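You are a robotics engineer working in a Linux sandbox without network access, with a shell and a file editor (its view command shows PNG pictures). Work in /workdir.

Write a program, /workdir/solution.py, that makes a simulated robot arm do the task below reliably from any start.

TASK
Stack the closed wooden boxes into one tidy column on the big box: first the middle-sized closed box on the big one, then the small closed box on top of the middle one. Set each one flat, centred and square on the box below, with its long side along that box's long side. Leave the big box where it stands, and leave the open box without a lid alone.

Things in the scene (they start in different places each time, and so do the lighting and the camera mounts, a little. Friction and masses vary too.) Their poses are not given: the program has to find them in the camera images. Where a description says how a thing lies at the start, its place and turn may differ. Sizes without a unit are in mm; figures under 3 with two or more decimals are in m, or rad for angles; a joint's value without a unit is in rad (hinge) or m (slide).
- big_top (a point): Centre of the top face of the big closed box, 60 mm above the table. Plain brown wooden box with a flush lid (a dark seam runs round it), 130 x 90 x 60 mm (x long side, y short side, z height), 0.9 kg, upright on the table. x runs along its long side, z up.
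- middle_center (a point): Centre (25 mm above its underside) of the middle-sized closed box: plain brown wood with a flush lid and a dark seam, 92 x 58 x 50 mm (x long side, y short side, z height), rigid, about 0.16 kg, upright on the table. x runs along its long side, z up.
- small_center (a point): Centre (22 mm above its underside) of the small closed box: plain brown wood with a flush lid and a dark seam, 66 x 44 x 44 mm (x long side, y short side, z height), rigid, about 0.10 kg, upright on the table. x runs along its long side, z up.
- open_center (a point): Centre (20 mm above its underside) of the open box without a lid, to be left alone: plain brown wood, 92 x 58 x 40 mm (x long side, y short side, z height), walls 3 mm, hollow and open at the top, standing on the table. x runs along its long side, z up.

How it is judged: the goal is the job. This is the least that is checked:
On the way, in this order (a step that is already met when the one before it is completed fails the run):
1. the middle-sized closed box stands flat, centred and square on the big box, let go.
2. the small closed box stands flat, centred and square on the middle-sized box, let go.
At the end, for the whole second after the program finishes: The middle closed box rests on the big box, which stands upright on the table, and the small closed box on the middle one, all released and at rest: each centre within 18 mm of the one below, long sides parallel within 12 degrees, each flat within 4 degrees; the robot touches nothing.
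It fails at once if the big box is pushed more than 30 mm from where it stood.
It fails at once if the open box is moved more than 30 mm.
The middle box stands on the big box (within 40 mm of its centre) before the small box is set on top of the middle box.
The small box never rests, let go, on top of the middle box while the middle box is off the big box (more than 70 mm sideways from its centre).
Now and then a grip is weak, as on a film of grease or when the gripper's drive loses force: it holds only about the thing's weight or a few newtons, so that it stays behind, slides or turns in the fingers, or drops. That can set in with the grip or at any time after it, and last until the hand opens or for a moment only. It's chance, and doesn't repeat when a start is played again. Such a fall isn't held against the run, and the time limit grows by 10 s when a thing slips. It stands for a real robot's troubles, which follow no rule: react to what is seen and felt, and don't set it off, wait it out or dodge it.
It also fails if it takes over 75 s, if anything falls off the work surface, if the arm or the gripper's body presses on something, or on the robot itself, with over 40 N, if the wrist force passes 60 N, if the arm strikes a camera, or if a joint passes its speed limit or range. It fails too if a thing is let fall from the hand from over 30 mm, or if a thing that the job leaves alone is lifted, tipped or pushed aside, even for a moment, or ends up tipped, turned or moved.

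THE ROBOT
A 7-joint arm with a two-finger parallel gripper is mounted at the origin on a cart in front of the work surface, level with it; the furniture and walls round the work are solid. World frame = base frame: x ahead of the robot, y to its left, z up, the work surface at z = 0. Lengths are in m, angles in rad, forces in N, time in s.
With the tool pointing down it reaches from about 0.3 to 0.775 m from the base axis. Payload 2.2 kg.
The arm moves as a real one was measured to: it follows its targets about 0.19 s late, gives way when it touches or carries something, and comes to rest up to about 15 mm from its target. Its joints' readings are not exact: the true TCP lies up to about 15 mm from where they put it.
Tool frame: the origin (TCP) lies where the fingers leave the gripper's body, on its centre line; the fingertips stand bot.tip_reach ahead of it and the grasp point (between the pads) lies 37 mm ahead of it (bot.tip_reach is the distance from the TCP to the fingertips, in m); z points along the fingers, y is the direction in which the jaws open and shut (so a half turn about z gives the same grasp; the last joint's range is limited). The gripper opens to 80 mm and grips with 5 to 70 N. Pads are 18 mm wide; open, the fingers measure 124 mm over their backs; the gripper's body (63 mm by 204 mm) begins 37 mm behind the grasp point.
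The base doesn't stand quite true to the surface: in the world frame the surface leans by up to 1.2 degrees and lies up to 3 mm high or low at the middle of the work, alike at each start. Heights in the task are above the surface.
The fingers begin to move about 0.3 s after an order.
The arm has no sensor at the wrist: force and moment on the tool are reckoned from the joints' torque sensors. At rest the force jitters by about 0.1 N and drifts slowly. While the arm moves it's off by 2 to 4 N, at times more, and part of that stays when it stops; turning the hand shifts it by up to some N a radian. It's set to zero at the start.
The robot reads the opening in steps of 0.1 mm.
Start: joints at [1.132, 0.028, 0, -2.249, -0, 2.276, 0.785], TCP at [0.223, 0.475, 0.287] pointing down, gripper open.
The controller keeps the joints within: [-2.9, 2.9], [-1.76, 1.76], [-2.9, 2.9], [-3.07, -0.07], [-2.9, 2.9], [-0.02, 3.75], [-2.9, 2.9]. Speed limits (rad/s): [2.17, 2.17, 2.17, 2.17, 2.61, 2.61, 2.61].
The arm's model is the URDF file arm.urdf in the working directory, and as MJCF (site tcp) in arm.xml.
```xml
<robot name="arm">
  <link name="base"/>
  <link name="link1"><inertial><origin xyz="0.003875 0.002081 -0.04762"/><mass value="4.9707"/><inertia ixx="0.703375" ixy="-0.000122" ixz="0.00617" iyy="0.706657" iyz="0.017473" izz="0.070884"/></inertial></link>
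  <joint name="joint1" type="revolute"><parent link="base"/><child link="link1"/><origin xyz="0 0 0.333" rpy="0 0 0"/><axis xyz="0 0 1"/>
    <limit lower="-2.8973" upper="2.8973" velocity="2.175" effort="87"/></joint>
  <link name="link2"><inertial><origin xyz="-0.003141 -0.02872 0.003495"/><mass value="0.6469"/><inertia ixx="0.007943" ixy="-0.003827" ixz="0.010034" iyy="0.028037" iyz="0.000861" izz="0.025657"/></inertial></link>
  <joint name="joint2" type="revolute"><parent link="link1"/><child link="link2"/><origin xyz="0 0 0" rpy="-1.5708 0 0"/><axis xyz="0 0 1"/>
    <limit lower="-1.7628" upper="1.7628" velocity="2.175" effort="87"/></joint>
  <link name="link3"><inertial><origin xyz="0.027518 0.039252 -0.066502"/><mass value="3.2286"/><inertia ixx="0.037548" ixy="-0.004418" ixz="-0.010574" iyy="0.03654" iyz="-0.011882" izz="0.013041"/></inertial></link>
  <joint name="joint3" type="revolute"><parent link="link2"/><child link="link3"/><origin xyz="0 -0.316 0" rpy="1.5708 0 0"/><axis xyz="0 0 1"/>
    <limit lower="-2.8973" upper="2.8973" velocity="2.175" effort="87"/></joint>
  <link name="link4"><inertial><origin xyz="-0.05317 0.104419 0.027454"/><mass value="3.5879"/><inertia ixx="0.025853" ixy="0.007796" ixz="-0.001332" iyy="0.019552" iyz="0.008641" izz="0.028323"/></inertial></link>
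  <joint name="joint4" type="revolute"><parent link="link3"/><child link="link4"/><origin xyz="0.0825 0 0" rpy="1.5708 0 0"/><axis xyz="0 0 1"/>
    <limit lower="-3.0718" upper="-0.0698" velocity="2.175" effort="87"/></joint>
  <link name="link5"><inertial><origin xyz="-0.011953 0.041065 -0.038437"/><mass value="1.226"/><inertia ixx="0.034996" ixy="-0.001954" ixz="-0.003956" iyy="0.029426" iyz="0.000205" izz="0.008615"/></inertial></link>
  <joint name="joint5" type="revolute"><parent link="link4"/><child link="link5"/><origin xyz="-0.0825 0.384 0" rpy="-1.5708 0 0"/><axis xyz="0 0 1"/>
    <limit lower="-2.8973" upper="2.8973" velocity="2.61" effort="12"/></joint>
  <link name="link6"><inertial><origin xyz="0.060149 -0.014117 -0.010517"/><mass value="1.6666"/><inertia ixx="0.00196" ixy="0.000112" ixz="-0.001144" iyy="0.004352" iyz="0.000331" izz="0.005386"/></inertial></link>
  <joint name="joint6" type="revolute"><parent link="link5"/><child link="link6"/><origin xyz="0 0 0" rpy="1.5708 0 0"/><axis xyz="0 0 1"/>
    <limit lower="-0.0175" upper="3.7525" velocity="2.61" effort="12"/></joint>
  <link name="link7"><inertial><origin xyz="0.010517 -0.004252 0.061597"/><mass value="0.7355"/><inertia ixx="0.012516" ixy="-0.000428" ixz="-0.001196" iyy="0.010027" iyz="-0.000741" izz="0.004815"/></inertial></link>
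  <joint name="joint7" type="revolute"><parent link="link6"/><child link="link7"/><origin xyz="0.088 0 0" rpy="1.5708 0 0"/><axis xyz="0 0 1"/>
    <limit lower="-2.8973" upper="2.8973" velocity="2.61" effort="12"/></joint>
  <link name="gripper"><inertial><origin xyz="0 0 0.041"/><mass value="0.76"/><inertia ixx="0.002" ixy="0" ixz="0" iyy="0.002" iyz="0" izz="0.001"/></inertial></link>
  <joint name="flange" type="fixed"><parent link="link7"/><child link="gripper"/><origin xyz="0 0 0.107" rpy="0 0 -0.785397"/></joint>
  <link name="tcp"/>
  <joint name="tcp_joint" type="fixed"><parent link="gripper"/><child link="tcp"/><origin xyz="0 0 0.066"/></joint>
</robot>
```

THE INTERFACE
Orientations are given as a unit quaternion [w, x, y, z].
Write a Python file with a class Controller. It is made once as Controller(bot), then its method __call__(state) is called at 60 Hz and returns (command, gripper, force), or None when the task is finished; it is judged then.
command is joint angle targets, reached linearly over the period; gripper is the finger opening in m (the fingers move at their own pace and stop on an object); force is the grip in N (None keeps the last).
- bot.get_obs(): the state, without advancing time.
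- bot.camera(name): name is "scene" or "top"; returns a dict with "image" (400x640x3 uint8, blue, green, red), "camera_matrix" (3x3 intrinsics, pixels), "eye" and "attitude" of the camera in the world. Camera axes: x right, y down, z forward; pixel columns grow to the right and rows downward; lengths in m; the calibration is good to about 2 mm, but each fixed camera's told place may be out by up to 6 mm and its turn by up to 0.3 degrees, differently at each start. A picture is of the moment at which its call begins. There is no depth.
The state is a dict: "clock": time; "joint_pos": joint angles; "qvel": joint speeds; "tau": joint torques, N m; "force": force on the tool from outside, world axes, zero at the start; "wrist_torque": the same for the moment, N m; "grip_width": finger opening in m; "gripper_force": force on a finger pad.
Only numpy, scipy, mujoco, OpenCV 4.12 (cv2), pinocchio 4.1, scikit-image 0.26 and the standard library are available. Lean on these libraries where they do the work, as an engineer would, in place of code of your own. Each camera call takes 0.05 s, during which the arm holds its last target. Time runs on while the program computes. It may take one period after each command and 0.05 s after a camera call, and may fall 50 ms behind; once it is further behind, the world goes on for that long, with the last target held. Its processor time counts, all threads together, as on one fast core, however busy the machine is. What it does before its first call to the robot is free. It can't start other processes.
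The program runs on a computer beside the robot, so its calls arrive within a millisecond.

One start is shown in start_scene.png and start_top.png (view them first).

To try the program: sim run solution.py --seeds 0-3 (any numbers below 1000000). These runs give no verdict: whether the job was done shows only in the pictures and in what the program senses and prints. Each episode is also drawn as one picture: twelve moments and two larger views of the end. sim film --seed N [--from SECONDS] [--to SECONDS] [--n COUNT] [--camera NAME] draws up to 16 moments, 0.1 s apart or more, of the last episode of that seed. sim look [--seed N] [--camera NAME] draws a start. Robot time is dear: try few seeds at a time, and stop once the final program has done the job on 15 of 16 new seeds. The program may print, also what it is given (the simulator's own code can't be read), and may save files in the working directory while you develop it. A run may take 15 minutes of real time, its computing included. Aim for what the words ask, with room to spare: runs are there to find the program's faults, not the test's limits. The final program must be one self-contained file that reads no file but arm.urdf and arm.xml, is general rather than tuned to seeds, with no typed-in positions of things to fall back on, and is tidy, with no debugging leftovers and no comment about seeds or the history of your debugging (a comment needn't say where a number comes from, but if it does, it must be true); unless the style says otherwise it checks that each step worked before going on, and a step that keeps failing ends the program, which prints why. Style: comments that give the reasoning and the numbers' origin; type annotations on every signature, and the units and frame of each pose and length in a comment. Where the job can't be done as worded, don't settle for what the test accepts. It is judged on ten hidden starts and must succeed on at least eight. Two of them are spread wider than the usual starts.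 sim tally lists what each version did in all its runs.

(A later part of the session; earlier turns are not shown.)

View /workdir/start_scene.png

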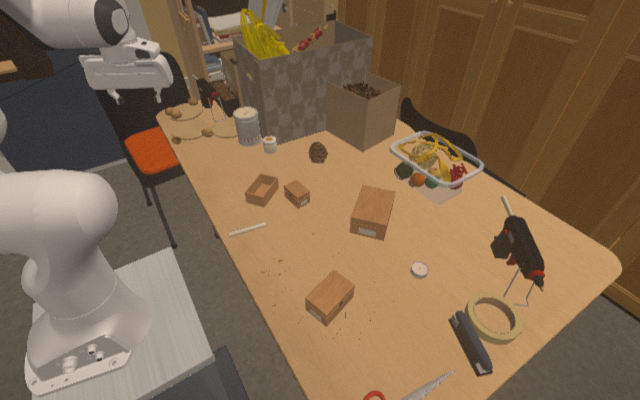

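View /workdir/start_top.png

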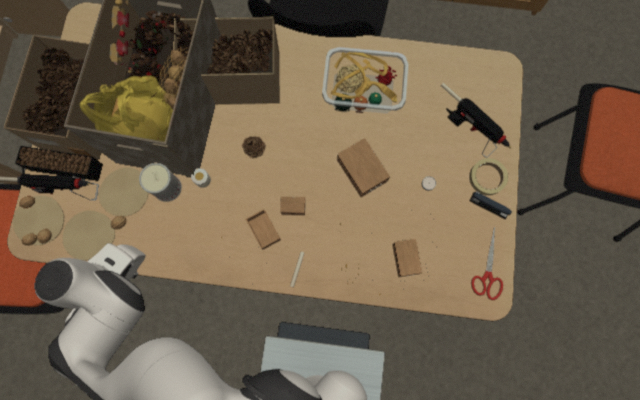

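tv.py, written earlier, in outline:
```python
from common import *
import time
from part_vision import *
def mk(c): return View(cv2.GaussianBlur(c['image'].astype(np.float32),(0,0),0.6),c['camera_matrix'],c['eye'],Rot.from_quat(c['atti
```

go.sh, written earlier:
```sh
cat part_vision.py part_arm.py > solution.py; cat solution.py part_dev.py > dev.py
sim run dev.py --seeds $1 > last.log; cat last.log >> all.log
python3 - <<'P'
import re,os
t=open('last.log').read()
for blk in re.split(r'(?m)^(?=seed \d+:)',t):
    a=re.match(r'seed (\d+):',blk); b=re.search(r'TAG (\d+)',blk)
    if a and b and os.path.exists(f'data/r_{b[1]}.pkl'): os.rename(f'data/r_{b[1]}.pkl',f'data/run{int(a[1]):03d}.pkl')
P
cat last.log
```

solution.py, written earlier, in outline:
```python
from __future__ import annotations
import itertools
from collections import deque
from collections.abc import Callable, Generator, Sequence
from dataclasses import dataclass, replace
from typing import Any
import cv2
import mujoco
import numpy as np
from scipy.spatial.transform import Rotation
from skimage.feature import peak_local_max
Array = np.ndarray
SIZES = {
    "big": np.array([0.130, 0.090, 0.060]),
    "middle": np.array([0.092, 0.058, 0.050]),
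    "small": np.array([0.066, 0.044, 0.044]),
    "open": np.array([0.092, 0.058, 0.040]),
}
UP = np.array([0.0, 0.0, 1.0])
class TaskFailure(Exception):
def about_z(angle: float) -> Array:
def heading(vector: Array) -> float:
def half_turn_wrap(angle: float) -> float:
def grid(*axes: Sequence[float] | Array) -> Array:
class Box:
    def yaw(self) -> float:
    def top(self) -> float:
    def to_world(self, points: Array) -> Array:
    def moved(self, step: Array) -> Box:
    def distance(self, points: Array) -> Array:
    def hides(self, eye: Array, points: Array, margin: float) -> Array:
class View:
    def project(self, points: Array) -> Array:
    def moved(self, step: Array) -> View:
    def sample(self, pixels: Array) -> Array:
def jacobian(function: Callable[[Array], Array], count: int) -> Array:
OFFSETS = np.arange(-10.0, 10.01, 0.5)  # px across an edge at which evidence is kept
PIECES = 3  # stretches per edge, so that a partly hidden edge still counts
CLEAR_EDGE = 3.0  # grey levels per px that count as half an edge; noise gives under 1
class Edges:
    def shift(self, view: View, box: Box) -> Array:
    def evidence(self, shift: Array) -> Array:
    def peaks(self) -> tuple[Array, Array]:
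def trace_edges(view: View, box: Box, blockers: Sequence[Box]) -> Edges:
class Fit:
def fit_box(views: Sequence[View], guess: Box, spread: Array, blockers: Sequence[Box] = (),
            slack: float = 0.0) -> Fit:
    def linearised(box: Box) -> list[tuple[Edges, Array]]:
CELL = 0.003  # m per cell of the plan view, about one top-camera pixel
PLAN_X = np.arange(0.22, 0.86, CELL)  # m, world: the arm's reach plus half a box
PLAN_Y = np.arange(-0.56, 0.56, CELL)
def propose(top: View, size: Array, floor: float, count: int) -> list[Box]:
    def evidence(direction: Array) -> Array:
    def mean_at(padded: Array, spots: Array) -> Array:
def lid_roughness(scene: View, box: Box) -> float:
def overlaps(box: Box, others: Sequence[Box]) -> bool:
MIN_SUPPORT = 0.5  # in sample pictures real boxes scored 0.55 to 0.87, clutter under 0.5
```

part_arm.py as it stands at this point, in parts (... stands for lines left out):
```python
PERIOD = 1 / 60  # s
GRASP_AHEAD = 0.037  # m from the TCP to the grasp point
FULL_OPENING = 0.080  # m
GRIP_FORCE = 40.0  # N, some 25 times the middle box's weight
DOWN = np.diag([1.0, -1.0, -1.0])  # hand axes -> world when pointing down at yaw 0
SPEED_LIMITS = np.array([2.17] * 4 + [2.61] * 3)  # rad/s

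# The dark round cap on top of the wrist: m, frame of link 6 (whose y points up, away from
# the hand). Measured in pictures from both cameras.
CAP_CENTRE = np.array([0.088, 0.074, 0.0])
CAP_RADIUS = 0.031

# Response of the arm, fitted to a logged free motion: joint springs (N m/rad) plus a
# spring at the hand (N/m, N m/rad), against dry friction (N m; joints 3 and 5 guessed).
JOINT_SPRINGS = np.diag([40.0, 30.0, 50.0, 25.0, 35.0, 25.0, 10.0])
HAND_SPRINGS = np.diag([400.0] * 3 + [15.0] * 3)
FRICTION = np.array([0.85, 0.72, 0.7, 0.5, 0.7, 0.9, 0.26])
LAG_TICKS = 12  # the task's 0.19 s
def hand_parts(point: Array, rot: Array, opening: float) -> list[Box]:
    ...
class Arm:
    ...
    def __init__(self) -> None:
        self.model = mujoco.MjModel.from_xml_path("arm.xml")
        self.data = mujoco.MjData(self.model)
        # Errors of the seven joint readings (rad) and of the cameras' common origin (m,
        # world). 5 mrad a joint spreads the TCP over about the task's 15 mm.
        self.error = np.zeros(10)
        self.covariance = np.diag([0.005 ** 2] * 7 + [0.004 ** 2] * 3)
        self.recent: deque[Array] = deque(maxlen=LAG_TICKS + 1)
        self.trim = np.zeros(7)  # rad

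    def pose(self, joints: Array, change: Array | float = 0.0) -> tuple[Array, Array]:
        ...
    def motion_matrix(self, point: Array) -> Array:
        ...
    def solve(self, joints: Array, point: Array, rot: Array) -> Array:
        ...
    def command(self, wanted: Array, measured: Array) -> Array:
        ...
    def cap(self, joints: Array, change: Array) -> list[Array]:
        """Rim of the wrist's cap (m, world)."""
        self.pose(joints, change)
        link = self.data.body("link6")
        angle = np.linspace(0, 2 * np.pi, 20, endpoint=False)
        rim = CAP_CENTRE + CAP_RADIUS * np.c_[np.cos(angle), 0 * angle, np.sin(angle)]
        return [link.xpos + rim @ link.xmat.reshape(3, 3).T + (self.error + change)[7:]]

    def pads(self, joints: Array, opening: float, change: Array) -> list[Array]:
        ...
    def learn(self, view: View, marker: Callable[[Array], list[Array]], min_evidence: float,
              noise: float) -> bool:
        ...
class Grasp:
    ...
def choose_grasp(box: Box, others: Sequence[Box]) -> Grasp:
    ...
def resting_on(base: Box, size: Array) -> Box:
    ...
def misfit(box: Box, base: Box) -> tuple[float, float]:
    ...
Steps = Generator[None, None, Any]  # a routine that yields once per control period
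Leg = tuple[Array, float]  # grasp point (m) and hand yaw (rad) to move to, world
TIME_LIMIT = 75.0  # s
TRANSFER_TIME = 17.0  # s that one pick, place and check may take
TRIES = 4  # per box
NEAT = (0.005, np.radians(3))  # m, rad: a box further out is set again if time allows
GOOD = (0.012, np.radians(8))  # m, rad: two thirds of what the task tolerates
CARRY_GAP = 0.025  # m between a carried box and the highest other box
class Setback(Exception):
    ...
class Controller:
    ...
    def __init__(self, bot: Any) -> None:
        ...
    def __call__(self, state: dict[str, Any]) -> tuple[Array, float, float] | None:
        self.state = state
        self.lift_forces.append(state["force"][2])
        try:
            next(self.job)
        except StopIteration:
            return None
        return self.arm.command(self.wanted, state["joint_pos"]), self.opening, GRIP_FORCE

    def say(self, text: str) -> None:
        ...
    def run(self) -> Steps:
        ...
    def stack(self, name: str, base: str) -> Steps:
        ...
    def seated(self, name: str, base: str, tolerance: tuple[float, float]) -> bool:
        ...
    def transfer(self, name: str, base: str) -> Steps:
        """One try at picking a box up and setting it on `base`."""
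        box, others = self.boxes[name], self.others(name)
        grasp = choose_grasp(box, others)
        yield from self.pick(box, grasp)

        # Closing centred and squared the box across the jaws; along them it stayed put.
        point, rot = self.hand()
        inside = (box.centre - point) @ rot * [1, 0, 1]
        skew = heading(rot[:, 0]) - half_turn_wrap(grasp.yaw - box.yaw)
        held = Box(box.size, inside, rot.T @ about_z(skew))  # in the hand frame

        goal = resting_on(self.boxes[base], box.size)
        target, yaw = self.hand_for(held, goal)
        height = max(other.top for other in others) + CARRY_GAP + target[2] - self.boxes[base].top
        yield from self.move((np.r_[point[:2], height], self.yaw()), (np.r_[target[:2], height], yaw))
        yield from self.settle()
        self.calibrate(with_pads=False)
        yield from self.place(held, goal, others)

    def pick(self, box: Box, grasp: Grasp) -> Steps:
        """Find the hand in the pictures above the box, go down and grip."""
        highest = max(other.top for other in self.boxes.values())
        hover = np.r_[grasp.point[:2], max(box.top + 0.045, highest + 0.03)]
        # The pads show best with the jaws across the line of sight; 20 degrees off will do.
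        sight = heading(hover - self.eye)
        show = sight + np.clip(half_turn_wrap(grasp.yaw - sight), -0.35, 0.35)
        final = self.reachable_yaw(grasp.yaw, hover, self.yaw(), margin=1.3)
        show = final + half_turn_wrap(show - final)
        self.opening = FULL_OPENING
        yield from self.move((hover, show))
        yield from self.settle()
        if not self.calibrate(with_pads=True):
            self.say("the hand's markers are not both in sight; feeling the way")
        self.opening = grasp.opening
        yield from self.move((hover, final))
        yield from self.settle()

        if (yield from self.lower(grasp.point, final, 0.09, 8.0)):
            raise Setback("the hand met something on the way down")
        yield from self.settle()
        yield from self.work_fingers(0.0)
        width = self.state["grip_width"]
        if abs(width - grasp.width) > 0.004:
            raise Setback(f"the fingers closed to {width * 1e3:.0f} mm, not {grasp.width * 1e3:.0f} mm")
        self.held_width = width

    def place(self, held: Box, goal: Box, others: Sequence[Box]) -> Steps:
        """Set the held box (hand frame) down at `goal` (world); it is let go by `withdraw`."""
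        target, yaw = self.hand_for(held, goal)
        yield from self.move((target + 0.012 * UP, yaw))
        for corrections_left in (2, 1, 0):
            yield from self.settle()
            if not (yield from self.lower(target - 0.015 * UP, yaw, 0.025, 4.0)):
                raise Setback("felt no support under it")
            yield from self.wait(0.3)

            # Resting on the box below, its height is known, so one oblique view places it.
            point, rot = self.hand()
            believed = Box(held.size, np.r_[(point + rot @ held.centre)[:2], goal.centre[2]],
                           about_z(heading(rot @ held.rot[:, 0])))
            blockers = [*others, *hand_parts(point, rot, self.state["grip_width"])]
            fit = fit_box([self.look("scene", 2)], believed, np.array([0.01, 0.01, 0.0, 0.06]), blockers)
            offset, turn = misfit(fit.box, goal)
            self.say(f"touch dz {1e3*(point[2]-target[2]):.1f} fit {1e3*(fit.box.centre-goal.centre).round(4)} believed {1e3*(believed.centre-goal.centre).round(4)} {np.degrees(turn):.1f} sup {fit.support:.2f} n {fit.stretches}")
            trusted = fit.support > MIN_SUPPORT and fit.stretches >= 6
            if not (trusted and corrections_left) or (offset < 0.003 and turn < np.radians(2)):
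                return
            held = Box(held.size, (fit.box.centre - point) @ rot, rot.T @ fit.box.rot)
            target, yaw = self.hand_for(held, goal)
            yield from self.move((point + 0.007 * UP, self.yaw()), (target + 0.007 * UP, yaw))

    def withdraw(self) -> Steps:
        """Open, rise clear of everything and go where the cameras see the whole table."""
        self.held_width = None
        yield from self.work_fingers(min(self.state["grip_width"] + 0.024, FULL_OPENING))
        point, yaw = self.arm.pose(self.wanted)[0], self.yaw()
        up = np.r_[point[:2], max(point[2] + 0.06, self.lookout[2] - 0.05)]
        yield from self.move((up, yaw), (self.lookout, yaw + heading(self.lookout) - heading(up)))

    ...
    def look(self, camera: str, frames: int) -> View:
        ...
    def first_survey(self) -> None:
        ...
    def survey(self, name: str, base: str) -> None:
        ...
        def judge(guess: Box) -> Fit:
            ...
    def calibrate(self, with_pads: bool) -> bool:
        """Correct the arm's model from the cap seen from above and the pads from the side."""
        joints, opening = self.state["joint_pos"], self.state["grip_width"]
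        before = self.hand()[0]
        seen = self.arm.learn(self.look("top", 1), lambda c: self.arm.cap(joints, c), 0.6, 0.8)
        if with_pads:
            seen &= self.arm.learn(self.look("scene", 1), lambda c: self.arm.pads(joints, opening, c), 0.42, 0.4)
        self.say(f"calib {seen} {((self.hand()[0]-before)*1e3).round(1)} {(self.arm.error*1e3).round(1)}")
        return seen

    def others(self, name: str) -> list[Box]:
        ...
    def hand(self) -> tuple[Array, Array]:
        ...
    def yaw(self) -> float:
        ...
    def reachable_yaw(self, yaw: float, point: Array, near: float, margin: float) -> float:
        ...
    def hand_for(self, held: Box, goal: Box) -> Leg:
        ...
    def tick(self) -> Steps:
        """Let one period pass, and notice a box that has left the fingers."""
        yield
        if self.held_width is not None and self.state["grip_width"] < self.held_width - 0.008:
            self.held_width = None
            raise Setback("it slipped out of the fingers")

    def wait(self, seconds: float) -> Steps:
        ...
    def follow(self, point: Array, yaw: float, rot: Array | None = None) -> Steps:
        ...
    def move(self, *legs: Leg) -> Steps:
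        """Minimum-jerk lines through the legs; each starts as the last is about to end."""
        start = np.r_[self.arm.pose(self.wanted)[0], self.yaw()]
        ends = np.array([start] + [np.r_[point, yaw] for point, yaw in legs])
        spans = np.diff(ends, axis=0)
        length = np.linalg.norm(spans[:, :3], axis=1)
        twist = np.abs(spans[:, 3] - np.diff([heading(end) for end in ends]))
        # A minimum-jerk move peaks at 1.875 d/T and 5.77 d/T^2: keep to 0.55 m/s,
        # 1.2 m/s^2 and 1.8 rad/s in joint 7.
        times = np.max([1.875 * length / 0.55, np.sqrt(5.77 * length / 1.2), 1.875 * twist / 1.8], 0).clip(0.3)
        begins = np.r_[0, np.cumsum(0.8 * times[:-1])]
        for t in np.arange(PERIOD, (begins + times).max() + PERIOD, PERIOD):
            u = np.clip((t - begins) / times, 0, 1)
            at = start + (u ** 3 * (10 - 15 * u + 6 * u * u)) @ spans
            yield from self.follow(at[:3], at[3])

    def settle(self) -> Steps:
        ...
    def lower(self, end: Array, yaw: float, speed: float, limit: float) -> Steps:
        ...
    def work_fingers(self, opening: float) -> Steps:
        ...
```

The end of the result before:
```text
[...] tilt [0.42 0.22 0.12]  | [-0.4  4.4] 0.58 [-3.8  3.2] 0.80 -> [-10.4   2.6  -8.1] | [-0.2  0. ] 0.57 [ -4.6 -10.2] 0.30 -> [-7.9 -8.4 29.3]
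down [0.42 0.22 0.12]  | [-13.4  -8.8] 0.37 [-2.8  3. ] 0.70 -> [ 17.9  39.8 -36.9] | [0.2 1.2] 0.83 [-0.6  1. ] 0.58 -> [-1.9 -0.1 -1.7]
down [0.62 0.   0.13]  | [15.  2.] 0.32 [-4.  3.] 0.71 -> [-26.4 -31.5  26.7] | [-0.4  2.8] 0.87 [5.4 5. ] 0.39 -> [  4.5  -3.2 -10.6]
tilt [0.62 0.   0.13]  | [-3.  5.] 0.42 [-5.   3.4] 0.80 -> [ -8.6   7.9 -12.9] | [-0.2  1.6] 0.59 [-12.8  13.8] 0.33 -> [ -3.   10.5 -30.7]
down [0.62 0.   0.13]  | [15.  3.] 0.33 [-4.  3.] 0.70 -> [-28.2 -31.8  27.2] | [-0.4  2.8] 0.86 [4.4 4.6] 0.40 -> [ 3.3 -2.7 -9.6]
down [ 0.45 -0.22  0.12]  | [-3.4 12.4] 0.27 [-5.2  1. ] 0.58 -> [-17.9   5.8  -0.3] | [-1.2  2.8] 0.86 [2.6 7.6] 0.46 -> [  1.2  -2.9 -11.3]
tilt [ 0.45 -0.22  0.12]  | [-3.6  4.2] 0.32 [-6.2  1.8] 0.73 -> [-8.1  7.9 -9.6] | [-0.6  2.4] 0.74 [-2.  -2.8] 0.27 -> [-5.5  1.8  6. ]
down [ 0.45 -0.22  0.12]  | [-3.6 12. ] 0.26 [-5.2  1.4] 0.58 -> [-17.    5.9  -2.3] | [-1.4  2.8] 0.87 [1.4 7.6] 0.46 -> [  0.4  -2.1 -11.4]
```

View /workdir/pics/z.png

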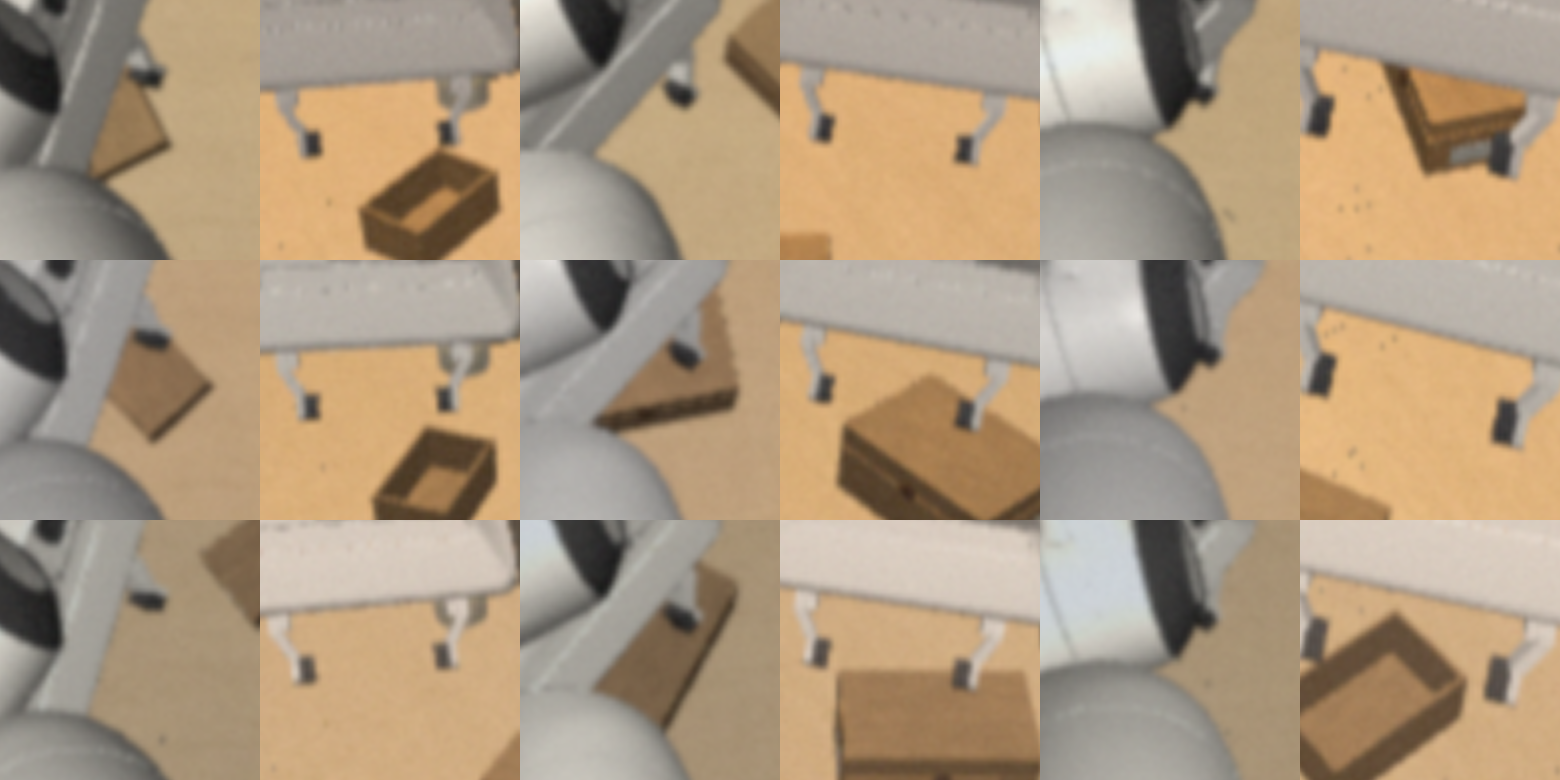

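```bash
cd /workdir; cat > cal.py <<'E'
from tv import *
import solution as S
from scipy.optimize import least_squares
A=S.Arm(); A.error[:]=0
recs=[]
for i,f in enumerate(sorted(glob.glob('data/e2_*'))):
    for k,st,V in pickle.load(open(f,'rb')): recs.append((i,k,st,[S.View(*v) for v in V]))
log,shots=pickle.load(open('data/exp1_250244.pkl','rb'))
m2=lambda c:S.View(*[getattr(mk(c),a) for a in('image','matrix','eye','rot')])
V=[m2(shots[0][1][n]) for n in('top','scene')]; cor=S.match_cameras(V,list(S.identify_boxes(*V).values()))[0]
for j in (7,8,11,13,15): recs.append((3,'down',shots[j][0],[m2(shots[j][1][n]).moved(c) for n,c in zip(('top','scene'),cor)]))
def cap(q,e,c,tilt,r):
    A.pose(q,e); L=A.data.body('link6'); a=np.linspace(0,2*np.pi,20,endpoint=False)
    rim=c+r*np.c_[np.cos(a),0*a,np.sin(a)]@S.about_z(tilt).T
    return [L.xpos+rim@L.xmat.reshape(3,3).T+e[7:]]
z=np.zeros(10); c0=np.array([.088,.074,0])
for tilt in (0,-.1,-.17,-.24,-.3):
    print(tilt,[np.mean([S.locate_dark(V[0],cap(st['joint_pos'],z,c0,tilt,r))[1] for i,k,st,V in recs[::2]]).round(3) for r in (.030,.031,.032,.033)],np.mean([S.locate_dark(V[1],cap(st['joint_pos'],z,c0-[0,.008,0],tilt,.031))[1] for i,k,st,V in recs[::2]]).round(3))
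TILT,RAD=-.17,.031
x=np.r_[np.zeros(7),c0,np.zeros(12)]; x[7]=.088
def shape(kind,st,x,i):
    e=np.r_[x[:7],x[10+3*i:13+3*i]]; q=st['joint_pos']
    if kind=='cap': return cap(q,e,x[7:10],TILT,RAD)
    P=A.pads(q,st['grip_width'],e)
    return P if kind=='pads' else [max(P,key=lambda p:p[:,0].mean())]
for it in range(3):
    obs=[]
    for i,k,st,V in recs:
        for kind,ci in [('cap',0),('pads',1)]+([('one',0)] if k=='tilt' and it else [('cap',1)] if it else []):
            M=shape(kind,st,x,i); sh,ev=S.locate_dark(V[ci],M)
            if ev>.45 and (it==0 or abs(sh).max()<5): obs.append((i,kind,ci,st,V[ci],V[ci].project(np.vstack(M)).mean(0)+sh,k,ev))
    def res(x): return np.r_[np.concatenate([(v.project(np.vstack(shape(kind,st,x,i))).mean(0)-uv)/(.5 if kind=='pads' else .8) for i,kind,ci,st,v,uv,k,ev in obs]),x[:7]/.02,(x[7:10]-c0)/[.003,.008,.001],x[10:]/.003]
    r=least_squares(res,x,loss='soft_l1',x_scale=.01); x=r.x; print(len(obs),(x*1e3).round(1))
print('sd',(np.sqrt(np.diag(np.linalg.inv(r.jac.T@r.jac)))*1e3).round(1))
for o,rr in zip(obs,r.fun[:2*len(obs)].reshape(-1,2)): print(o[0],o[1],o[2],o[6],'%.2f'%o[7],rr.round(1),end=' ;')
for i,k,st,V in recs[:9:3]: print('\n',(A.pose(st['joint_pos'],np.r_[x[:7],0,0,0])[0]-A.pose(st['joint_pos'])[0])*1e3)
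E
OMP_NUM_THREADS=1 python3 cal.py
```

```text
0 [np.float64(0.701), np.float64(0.793), np.float64(0.819), np.float64(0.786)] 0.422
-0.1 [np.float64(0.7), np.float64(0.833), np.float64(0.884), np.float64(0.869)] 0.547
-0.17 [np.float64(0.645), np.float64(0.807), np.float64(0.904), np.float64(0.921)] 0.569
-0.24 [np.float64(0.597), np.float64(0.709), np.float64(0.862), np.float64(0.923)] 0.494
-0.3 [np.float64(0.56), np.float64(0.614), np.float64(0.752), np.float64(0.868)] 0.442
64 [-2.9 11.5  4.5 -4.  23.1 -4.1 -0.5 89.  74.2  0.   0.3  3.5  0.7 -0.1  1.2 -0.8 -3.   2.6 -0.8  0.9  0.5  1.7]
96 [  0.5  10.    1.9  -4.6  21.3  -0.6 -38.3  91.5  73.4   0.5  -0.5   3.   -0.2  -1.3   0.5  -1.   -4.1   1.7  -0.8  -0.4  -0.5   2.2]
96 [  0.3  10.    2.2  -4.9  20.8  -0.1 -34.3  91.8  73.3   0.6  -0.6   2.9  -0.1  -1.4   0.5  -0.9  -4.1   1.6  -0.9  -0.1  -0.4   1.8]
sd [ 4.3  3.1  4.4  3.2  3.6  6.1 26.6  1.3  0.7  0.8  0.7  0.7  1.4  0.7  0.7  1.4  0.7  0.7  1.4  0.8  0.8  1.4]
0 cap 0 down 0.57 [ 0. -0.] ;0 pads 1 down 0.77 [-0.1  0.5] ;0 cap 1 down 0.80 [-0.2  0.8] ;0 cap 0 tilt 0.76 [0.3 0. ] ;0 pads 1 tilt 0.85 [-0.4  0.5] ;0 one 0 tilt 0.77 [0.3 0.3] ;0 cap 0 down 0.57 [ 0. -0.] ;0 pads 1 down 0.75 [-0.5  0.5] ;0 cap 1 down 0.81 [0.8 0.8] ;0 cap 0 down 0.75 [ 0.1 -0. ] ;0 pads 1 down 0.79 [-0.   0.1] ;0 cap 1 down 0.69 [-0.2  0.6] ;0 cap 0 tilt 0.97 [0.1 0.8] ;0 pads 1 tilt 0.88 [ 0.  -0.3] ;0 one 0 tilt 0.84 [0.1 0. ] ;0 cap 0 down 0.73 [ 0.1 -0. ] ;0 pads 1 down 0.80 [-0.4  0.1] ;0 cap 1 down 0.69 [0.1 0.6] ;0 cap 0 down 0.79 [ 0.6 -0.8] ;0 pads 1 down 0.68 [0.4 0.1] ;0 cap 1 down 0.56 [-0.9 -2.9] ;0 cap 0 tilt 0.90 [-0.5 -0.2] ;0 pads 1 tilt 0.83 [ 0.4 -0.7] ;0 one 0 tilt 0.66 [0.6 0.3] ;0 cap 0 down 0.80 [ 0.6 -0.8] ;0 pads 1 down 0.67 [ 0.8 -0.3] ;0 cap 1 down 0.57 [-0.9 -2.9] ;1 cap 0 down 0.63 [-0.  -0.3] ;1 pads 1 down 0.78 [ 0.3 -0.4] ;1 cap 1 down 0.82 [0.3 0.8] ;1 cap 0 tilt 0.84 [-0.3 -0. ] ;1 pads 1 tilt 0.86 [ 0.4 -0.8] ;1 one 0 tilt 0.83 [-0.2  0.3] ;1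 cap 0 down 0.61 [-0.  -0.3] ;1 pads 1 down 0.78 [ 0.3 -0.8] ;1 cap 1 down 0.84 [1.5 0.8] ;1 cap 0 down 0.76 [ 0.5 -0.3] ;1 pads 1 down 0.79 [-0.1 -0. ] ;1 cap 1 down 0.71 [-0.7  0.8] ;1 cap 0 tilt 0.97 [0.3 0.5] ;1 pads 1 tilt 0.89 [ 0.4 -0. ] ;1 one 0 tilt 0.84 [0.3 0.3] ;1 cap 0 down 0.75 [ 0.5 -0.3] ;1 pads 1 down 0.80 [-0.1 -0. ] ;1 cap 1 down 0.70 [0.6 1.3] ;1 cap 0 down 0.70 [ 0.8 -0.5] ;1 pads 1 down 0.71 [-0.5  0.8] ;1 cap 1 down 0.57 [-0.7 -1.2] ;1 cap 0 tilt 0.95 [-0.5 -0.3] ;1 pads 1 tilt 0.84 [-0.5 -0.4] ;1 one 0 tilt 0.67 [0.3 0. ] ;1 cap 0 down 0.71 [ 0.8 -0.3] ;1 pads 1 down 0.70 [-0.5  0.8] ;1 cap 1 down 0.58 [-1.2 -1.2] ;2 cap 0 down 0.62 [-0.2 -0.1] ;2 pads 1 down 0.72 [-0.4  0.1] ;2 cap 1 down 0.57 [1.9 1.6] ;2 cap 0 tilt 0.81 [-0.4  0.2] ;2 pads 1 tilt 0.82 [0.  0.1] ;2 one 0 tilt 0.81 [0.1 0.5] ;2 cap 0 down 0.60 [-0.2 -0.1] ;2 pads 1 down 0.70 [0.  0.1] ;2 cap 1 down 0.62 [0.4 1.6] ;2 cap 0 down 0.74 [ 0.3 -0.8] ;2 pads 1 down 0.71 [-0.4 -0.3] ;2 cap 1 down 0.60 [-0.4  0.9] ;2 cap 0 tilt 0.96 [ 0.1 -0. ] ;2 pads 1 tilt 0.83 [ 0.1 -0.7] ;2 one 0 tilt 0.87 [0.6 0. ] ;2 cap 0 down 0.70 [ 0.3 -0.8] ;2 pads 1 down 0.70 [-0.4 -0.3] ;2 cap 1 down 0.62 [-1.4  0.4] ;2 cap 0 down 0.70 [ 1.3 -1.3] ;2 pads 1 down 0.58 [0.  2.5] ;2 cap 1 down 0.55 [-1.6 -1.3] ;2 cap 0 tilt 0.93 [-0.2 -0.8] ;2 pads 1 tilt 0.74 [0.  0.1] ;2 one 0 tilt 0.64 [ 0.3 -0.2] ;2 cap 0 down 0.70 [ 1.3 -1.1] ;2 pads 1 down 0.59 [ 0.4 -0.3] ;2 cap 1 down 0.56 [-1.6 -1.5] ;3 cap 0 down 0.73 [ 0.1 -0.7] ;3 pads 1 down 0.70 [ 0.5 -0.3] ;3 cap 1 down 0.52 [-1.  0.] ;3 cap 0 down 0.72 [ 0.4 -0.7] ;3 pads 1 down 0.70 [-0.3 -0.3] ;3 cap 1 down 0.52 [-0.3  0.5] ;3 cap 0 down 0.69 [-0.6  0.3] ;3 pads 1 down 0.68 [-0.2  0.9] ;3 cap 1 down 0.76 [-0.  2.] ;3 cap 0 down 0.75 [-0.1 -0.6] ;3 pads 1 down 0.72 [-0.7 -0.6] ;3 cap 1 down 0.71 [-0.1  1. ] ;3 cap 0 down 0.80 [ 1.8 -1.2] ;3 pads 1 down 0.48 [1.3 1.1] ;3 cap 1 down 0.48 [-2.6 -4. ] ;
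 [-4.94 -0.75 -6.34]

 [-4.31  3.04 -8.09]

 [-3.39  3.73 -6.65]
```

```bash
cd /workdir; sed -i 's/TILT,RAD=-.17,.031/TILT,RAD=-.19,.0328/; s#x\[:7\]/.02#x[:7]/np.array([.02]*6+[.002])#; /^for tilt in/,+1d' cal.py; OMP_NUM_THREADS=1 python3 cal.py | cut -c1-1500
```

```text
64 [-3.5 11.6  5.1 -3.7 23.  -4.3 -0.  89.  74.3 -0.   0.3  3.5  0.7 -0.3  1.1 -0.7 -3.1  2.6 -0.7  0.9  0.5  1.6]
96 [-3.9 10.3  5.3 -5.8 21.   2.1 -0.3 90.3 74.7  0.8  0.   4.1 -0.5 -0.8  1.8 -1.1 -3.5  3.  -1.1  0.7  0.8  1.3]
96 [-3.6  9.9  4.9 -5.7 21.   1.9 -0.3 90.3 74.7  0.8 -0.   4.2 -0.7 -0.9  1.8 -1.3 -3.5  2.9 -1.3  0.6  0.8  1.2]
sd [4.3 3.  4.3 3.2 3.7 5.6 2.  1.2 0.6 0.8 0.6 0.6 1.3 0.6 0.6 1.3 0.6 0.6 1.3 0.7 0.7 1.4]
0 cap 0 down 0.88 [0.2 0. ] ;0 pads 1 down 0.78 [0.4 0. ] ;0 cap 1 down 0.79 [-0.3  0.5] ;0 cap 0 tilt 0.76 [-0.1  0. ] ;0 pads 1 tilt 0.84 [-0.   0.4] ;0 one 0 tilt 0.76 [0.5 0.2] ;0 cap 0 down 0.87 [-0.  0.] ;0 pads 1 down 0.75 [-0.   0.8] ;0 cap 1 down 0.80 [0.5 0.2] ;0 cap 0 down 0.91 [-0.   0.5] ;0 pads 1 down 0.80 [-0. -0.] ;0 cap 1 down 0.73 [-0.3  0.4] ;0 cap 0 tilt 0.97 [0.2 0.5] ;0 pads 1 tilt 0.88 [-0. -0.] ;0 one 0 tilt 0.84 [0.2 0.2] ;0 cap 0 down 0.90 [0.2 0.5] ;0 pads 1 down 0.81 [-0.   0.4] ;0 cap 1 down 0.71 [-0.6  0.2] ;0 cap 0 down 0.95 [-0.  0.] ;0 pads 1 down 0.70 [ 0.4 -0.4] ;0 cap 1 down 0.73 [ 0.2 -2. ] ;0 cap 0 tilt 0.95 [-0.8  0. ] ;0 pads 1 tilt 0.84 [-0.  -1.2] ;0 one 0 tilt 0.67 [0.8 0.8] ;0 cap 0 down 0.95 [-0.  0.] ;0 pads 1 down 0.70 [0.4 0. ] ;0 cap 1 down 0.73 [ 0.4 -2. ] ;1 cap 0 down 0.91 [0. 0.] ;1 pads 1 down 0.78 [ 0.8 -0.8] ;1 cap 1 down 0.83 [0.5 0.2] ;1 cap 0 tilt 0.85 [-0.5 -0.5] ;1 pads 1 tilt 0.86 [ 0.4 -0.8] ;1 one 0 tilt 0.83 [0. 0.] ;1 cap 0 down 0.91 [0. 0.] ;1 pads 1 down 0.79 [ 0.4 -0.8] ;1 cap 1 down 0.84 [ 0.5 -0. ] ;1 cap 0 down 0.92 [0.5 0.3] ;1 pads 1 down 0.80 [0. 0.] ;1 cap 1 down 0.73 [-0.3  0.7] ;1 cap 0 tilt 0.98 [0.2 0.3] ;1 pads 1 tilt 0.89 [ 0.4 -0. ] ;1 one 0 tilt 0.83 [0.5 0.3] ;1 cap 0 down 0.92 [0.5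 0.3] ;1 pads 1 down 0.80 [0. 0.] ;1 cap 1 down 0.72 [0.5 1. ] ;1 cap 0 down 0.92 [0.3 0.3] ;1 pads 1 down 0.72 [-0.8  0.1] ;1 cap 1 down 0.73 [0.2 0. ] ;1 cap 0 tilt 0.98 [-0.7 -0.2] ;1 pads 1 tilt 0.85 [-0.8 -1.1
 [-4.72 -1.14 -6.39]

 [-4.24  2.43 -8.18]

 [-3.57  3.31 -6.71]
```

```bash
cd /workdir; python3 - <<'E'
s=open('part_arm.py').read()
def R(a,b):
    global s
    assert s.count(a)==1,(s.count(a),a); s=s.replace(a,b)
R('''# The dark round cap on top of the wrist: m, frame of link 6 (whose y points up, away from
# the hand). Measured in pictures from both cameras.
CAP_CENTRE = np.array([0.088, 0.074, 0.0])
CAP_RADIUS = 0.031
''','''# From a least-squares fit to pictures of the hand, upright and tilted, in both cameras:
# true angle minus reading of each joint (rad), and the dark round cap on top of the wrist
# (m and rad, frame of link 6, whose y axis points away from the hand).
READING_ERRORS = np.array([-0.0036, 0.0099, 0.0049, -0.0057, 0.0210, 0.0019, 0.0])
CAP_CENTRE = np.array([0.0903, 0.0747, 0.0008])
CAP_RADIUS = 0.0328
CAP_TILT = -0.19
''')
R('''        # world). 5 mrad a joint spreads the TCP over about the task's 15 mm.
        self.error = np.zeros(10)
        self.covariance = np.diag([0.005 ** 2] * 7 + [0.004 ** 2] * 3)
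''','''        # world). The fit left about 4 mrad of doubt per joint; the cameras differ each start.
        self.error = np.r_[READING_ERRORS, 0.0, 0.0, 0.0]
        self.covariance = np.diag([0.004 ** 2] * 7 + [0.003 ** 2] * 3)
        self.load = 0.0  # N, weight of the box in the hand
''')
R("np.sin(angle)]\n        return [link","np.sin(angle)] @ about_z(CAP_TILT).T\n        return [link")
R("/ 0.003)\n        push","/ 0.003) + self.load * matrix[2]\n        push")
R('''        self.held_width = width
''','''        self.held_width = width
        self.arm.load = 1.3
''')
R('''        self.held_width = None
        yield from self.work''','''        self.held_width, self.arm.load = None, 0.0
        yield from self.work''')
R("np.sqrt(5.77 * length / 1.2)","np.sqrt(5.77 * length / 0.9)")
R("1.2 m/s^2","0.9 m/s^2")
R("self.opening, GRIP_FORCE","self.opening, (70.0 if self.held_width and state['gripper_force'] < 35 or self.held_width and state['gripper_force'] > 45 else GRIP_FORCE)")
R("{np.degrees(turn):.1f} sup","{np.degrees(half_turn_wrap(fit.box.yaw-goal.yaw)):.1f}/{np.degrees(half_turn_wrap(believed.yaw-goal.yaw)):.1f} sup")
R('''        yield from self.move((hover, show))
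        yield from self.settle()''','''        yield from self.move((hover, show))
        yield from self.wait(0.4)''')
R('''yaw))
        yield from self.settle()
        self.calibrate''','''yaw))
        yield from self.wait(0.4)
        self.calibrate''')
R('''        joints, opening = self.state["joint_pos"], self.state["grip_width"]
        before''','''        joints, opening = self.bot.get_obs()["joint_pos"], self.state["grip_width"]
        before''')
R('''        if with_pads:
''','''        if with_pads:
            joints = self.bot.get_obs()["joint_pos"]
''')
open('part_arm.py','w').write(s)
E
time bash go.sh 2-9 | grep -v -e drawn -e printed -e TAG -e 'box at x'
```

```text
seed 2: stopped at 5.63 s: the program stopped with an error, or used up its computing time (5.63 s, 2.59 s of it while the program computed)
  peaks (forces smoothed over 0.04 s; joint_speed as a share of its limit): {'wrist_N': 1.18, 'joint_speed': 0.59}
    Traceback (most recent call last):
      File "/workdir/dev.py", line 935, in __call__
        r = super().__call__(st)
      File "/workdir/dev.py", line 634, in __call__
        next(self.job)
        ~~~~^^^^^^^^^^
      File "/workdir/dev.py", line 650, in run
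        yield from self.stack("middle", "big")
      File "/workdir/dev.py", line 662, in stack
        yield from self.transfer(name, base)
      File "/workdir/dev.py", line 687, in transfer
        yield from self.pick(box, grasp)
      File "/workdir/dev.py", line 715, in pick
        if not self.calibrate(with_pads=True):
               ~~~~~~~~~~~~~~^^^^^^^^^^^^^^^^
      File "/workdir/dev.py", line 812, in calibrate
        joints, opening = self.bot.get_obs()["joint_pos"], self.state["grip_width"]
                          ^^^^^^^^^^^^^^^^
    AttributeError: '_Bot' object has no attribute 'get_obs'
seed 3: stopped at 4.13 s: the program stopped with an error, or used up its computing time (4.13 s, 1.62 s of it while the program computed)
  peaks (forces smoothed over 0.04 s; joint_speed as a share of its limit): {'wrist_N': 1.53, 'joint_speed': 0.58}
    Traceback (most recent call last):
      File "/workdir/dev.py", line 935, in __call__
        r = super().__call__(st)
      File "/workdir/dev.py", line 634, in __call__
        next(self.job)
        ~~~~^^^^^^^^^^
      File "/workdir/dev.py", line 650, in run
        yield from self.stack("middle", "big")
      File "/workdir/dev.py", line 662, in stack
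        yield from self.transfer(name, base)
      File "/workdir/dev.py", line 687, in transfer
        yield from self.pick(box, grasp)
      File "/workdir/dev.py", line 715, in pick
        if not self.calibrate(with_pads=True):
               ~~~~~~~~~~~~~~^^^^^^^^^^^^^^^^
      File "/workdir/dev.py", line 812, in calibrate
        joints, opening = self.bot.get_obs()["joint_pos"], self.state["grip_width"]
                          ^^^^^^^^^^^^^^^^
    AttributeError: '_Bot' object has no attribute 'get_obs'
seed 4: stopped at 4.45 s: the program stopped with an error, or used up its computing time (4.45 s, 2.1 s of it while the program computed)
  peaks (forces smoothed over 0.04 s; joint_speed as a share of its limit): {'wrist_N': 1.56, 'joint_speed': 0.53}
    Traceback (most recent call last):
      File "/workdir/dev.py", line 935, in __call__
        r = super().__call__(st)
      File "/workdir/dev.py", line 634, in __call__
        next(self.job)
        ~~~~^^^^^^^^^^
      File "/workdir/dev.py", line 650, in run
        yield from self.stack("middle", "big")
      File "/workdir/dev.py", line 662, in stack
        yield from self.transfer(name, base)
      File "/workdir/dev.py", line 687, in transfer
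        yield from self.pick(box, grasp)
      File "/workdir/dev.py", line 715, in pick
        if not self.calibrate(with_pads=True):
               ~~~~~~~~~~~~~~^^^^^^^^^^^^^^^^
      File "/workdir/dev.py", line 812, in calibrate
        joints, opening = self.bot.get_obs()["joint_pos"], self.state["grip_width"]
                          ^^^^^^^^^^^^^^^^
    AttributeError: '_Bot' object has no attribute 'get_obs'
seed 5: stopped at 5.28 s: the program stopped with an error, or used up its computing time (5.28 s, 1.79 s of it while the program computed)
  peaks (forces smoothed over 0.04 s; joint_speed as a share of its limit): {'wrist_N': 0.95, 'joint_speed': 0.65}
    Traceback (most recent call last):
      File "/workdir/dev.py", line 935, in __call__
        r = super().__call__(st)
      File "/workdir/dev.py", line 634, in __call__
        next(self.job)
        ~~~~^^^^^^^^^^
      File "/workdir/dev.py", line 650, in run
        yield from self.stack("middle", "big")
      File "/workdir/dev.py", line 662, in stack
        yield from self.transfer(name, base)
      File "/workdir/dev.py", line 687, in transfer
        yield from self.pick(box, grasp)
      File "/workdir/dev.py", line 715, in pick
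        if not self.calibrate(with_pads=True):
               ~~~~~~~~~~~~~~^^^^^^^^^^^^^^^^
      File "/workdir/dev.py", line 812, in calibrate
        joints, opening = self.bot.get_obs()["joint_pos"], self.state["grip_width"]
                          ^^^^^^^^^^^^^^^^
    AttributeError: '_Bot' object has no attribute 'get_obs'
seed 6: stopped at 5.18 s: the program stopped with an error, or used up its computing time (5.18 s, 2.0 s of it while the program computed)
  peaks (forces smoothed over 0.04 s; joint_speed as a share of its limit): {'wrist_N': 1.06, 'joint_speed': 0.75}
    Traceback (most recent call last):
      File "/workdir/dev.py", line 935, in __call__
        r = super().__call__(st)
      File "/workdir/dev.py", line 634, in __call__
        next(self.job)
        ~~~~^^^^^^^^^^
      File "/workdir/dev.py", line 650, in run
        yield from self.stack("middle", "big")
      File "/workdir/dev.py", line 662, in stack
        yield from self.transfer(name, base)
      File "/workdir/dev.py", line 687, in transfer
        yield from self.pick(box, grasp)
      File "/workdir/dev.py", line 715, in pick
        if not self.calibrate(with_pads=True):
               ~~~~~~~~~~~~~~^^^^^^^^^^^^^^^^
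      File "/workdir/dev.py", line 812, in calibrate
        joints, opening = self.bot.get_obs()["joint_pos"], self.state["grip_width"]
                          ^^^^^^^^^^^^^^^^
    AttributeError: '_Bot' object has no attribute 'get_obs'
seed 7: stopped at 4.14 s: the program stopped with an error, or used up its computing time (4.14 s, 1.31 s of it while the program computed)
  peaks (forces smoothed over 0.04 s; joint_speed as a share of its limit): {'wrist_N': 1.27, 'joint_speed': 0.63}
    Traceback (most recent call last):
      File "/workdir/dev.py", line 935, in __call__
        r = super().__call__(st)
      File "/workdir/dev.py", line 634, in __call__
        next(self.job)
        ~~~~^^^^^^^^^^
      File "/workdir/dev.py", line 650, in run
        yield from self.stack("middle", "big")
      File "/workdir/dev.py", line 662, in stack
        yield from self.transfer(name, base)
      File "/workdir/dev.py", line 687, in transfer
        yield from self.pick(box, grasp)
      File "/workdir/dev.py", line 715, in pick
        if not self.calibrate(with_pads=True):
               ~~~~~~~~~~~~~~^^^^^^^^^^^^^^^^
      File "/workdir/dev.py", line 812, in calibrate
        joints, opening = self.bot.get_obs()["joint_pos"], self.state["grip_width"]
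                          ^^^^^^^^^^^^^^^^
    AttributeError: '_Bot' object has no attribute 'get_obs'
seed 8: stopped at 4.93 s: the program stopped with an error, or used up its computing time (4.93 s, 1.62 s of it while the program computed)
  peaks (forces smoothed over 0.04 s; joint_speed as a share of its limit): {'wrist_N': 1.03, 'joint_speed': 0.75}
    Traceback (most recent call last):
      File "/workdir/dev.py", line 935, in __call__
        r = super().__call__(st)
      File "/workdir/dev.py", line 634, in __call__
        next(self.job)
        ~~~~^^^^^^^^^^
      File "/workdir/dev.py", line 650, in run
        yield from self.stack("middle", "big")
      File "/workdir/dev.py", line 662, in stack
        yield from self.transfer(name, base)
      File "/workdir/dev.py", line 687, in transfer
        yield from self.pick(box, grasp)
      File "/workdir/dev.py", line 715, in pick
        if not self.calibrate(with_pads=True):
               ~~~~~~~~~~~~~~^^^^^^^^^^^^^^^^
      File "/workdir/dev.py", line 812, in calibrate
        joints, opening = self.bot.get_obs()["joint_pos"], self.state["grip_width"]
                          ^^^^^^^^^^^^^^^^
    AttributeError: '_Bot' object has no attribute 'get_obs'
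seed 9: stopped at 3.29 s: the program stopped with an error, or used up its computing time (3.29 s, 1.04 s of it while the program computed)
  peaks (forces smoothed over 0.04 s; joint_speed as a share of its limit): {'wrist_N': 1.52, 'joint_speed': 0.37}
    Traceback (most recent call last):
      File "/workdir/dev.py", line 935, in __call__
        r = super().__call__(st)
      File "/workdir/dev.py", line 634, in __call__
        next(self.job)
        ~~~~^^^^^^^^^^
      File "/workdir/dev.py", line 650, in run
        yield from self.stack("middle", "big")
      File "/workdir/dev.py", line 662, in stack
        yield from self.transfer(name, base)
      File "/workdir/dev.py", line 687, in transfer
        yield from self.pick(box, grasp)
      File "/workdir/dev.py", line 715, in pick
        if not self.calibrate(with_pads=True):
               ~~~~~~~~~~~~~~^^^^^^^^^^^^^^^^
      File "/workdir/dev.py", line 812, in calibrate
        joints, opening = self.bot.get_obs()["joint_pos"], self.state["grip_width"]
                          ^^^^^^^^^^^^^^^^
    AttributeError: '_Bot' object has no attribute 'get_obs'
8 run

real	1m32.437s
user	0m0.149s
sys	0m0.052s
```

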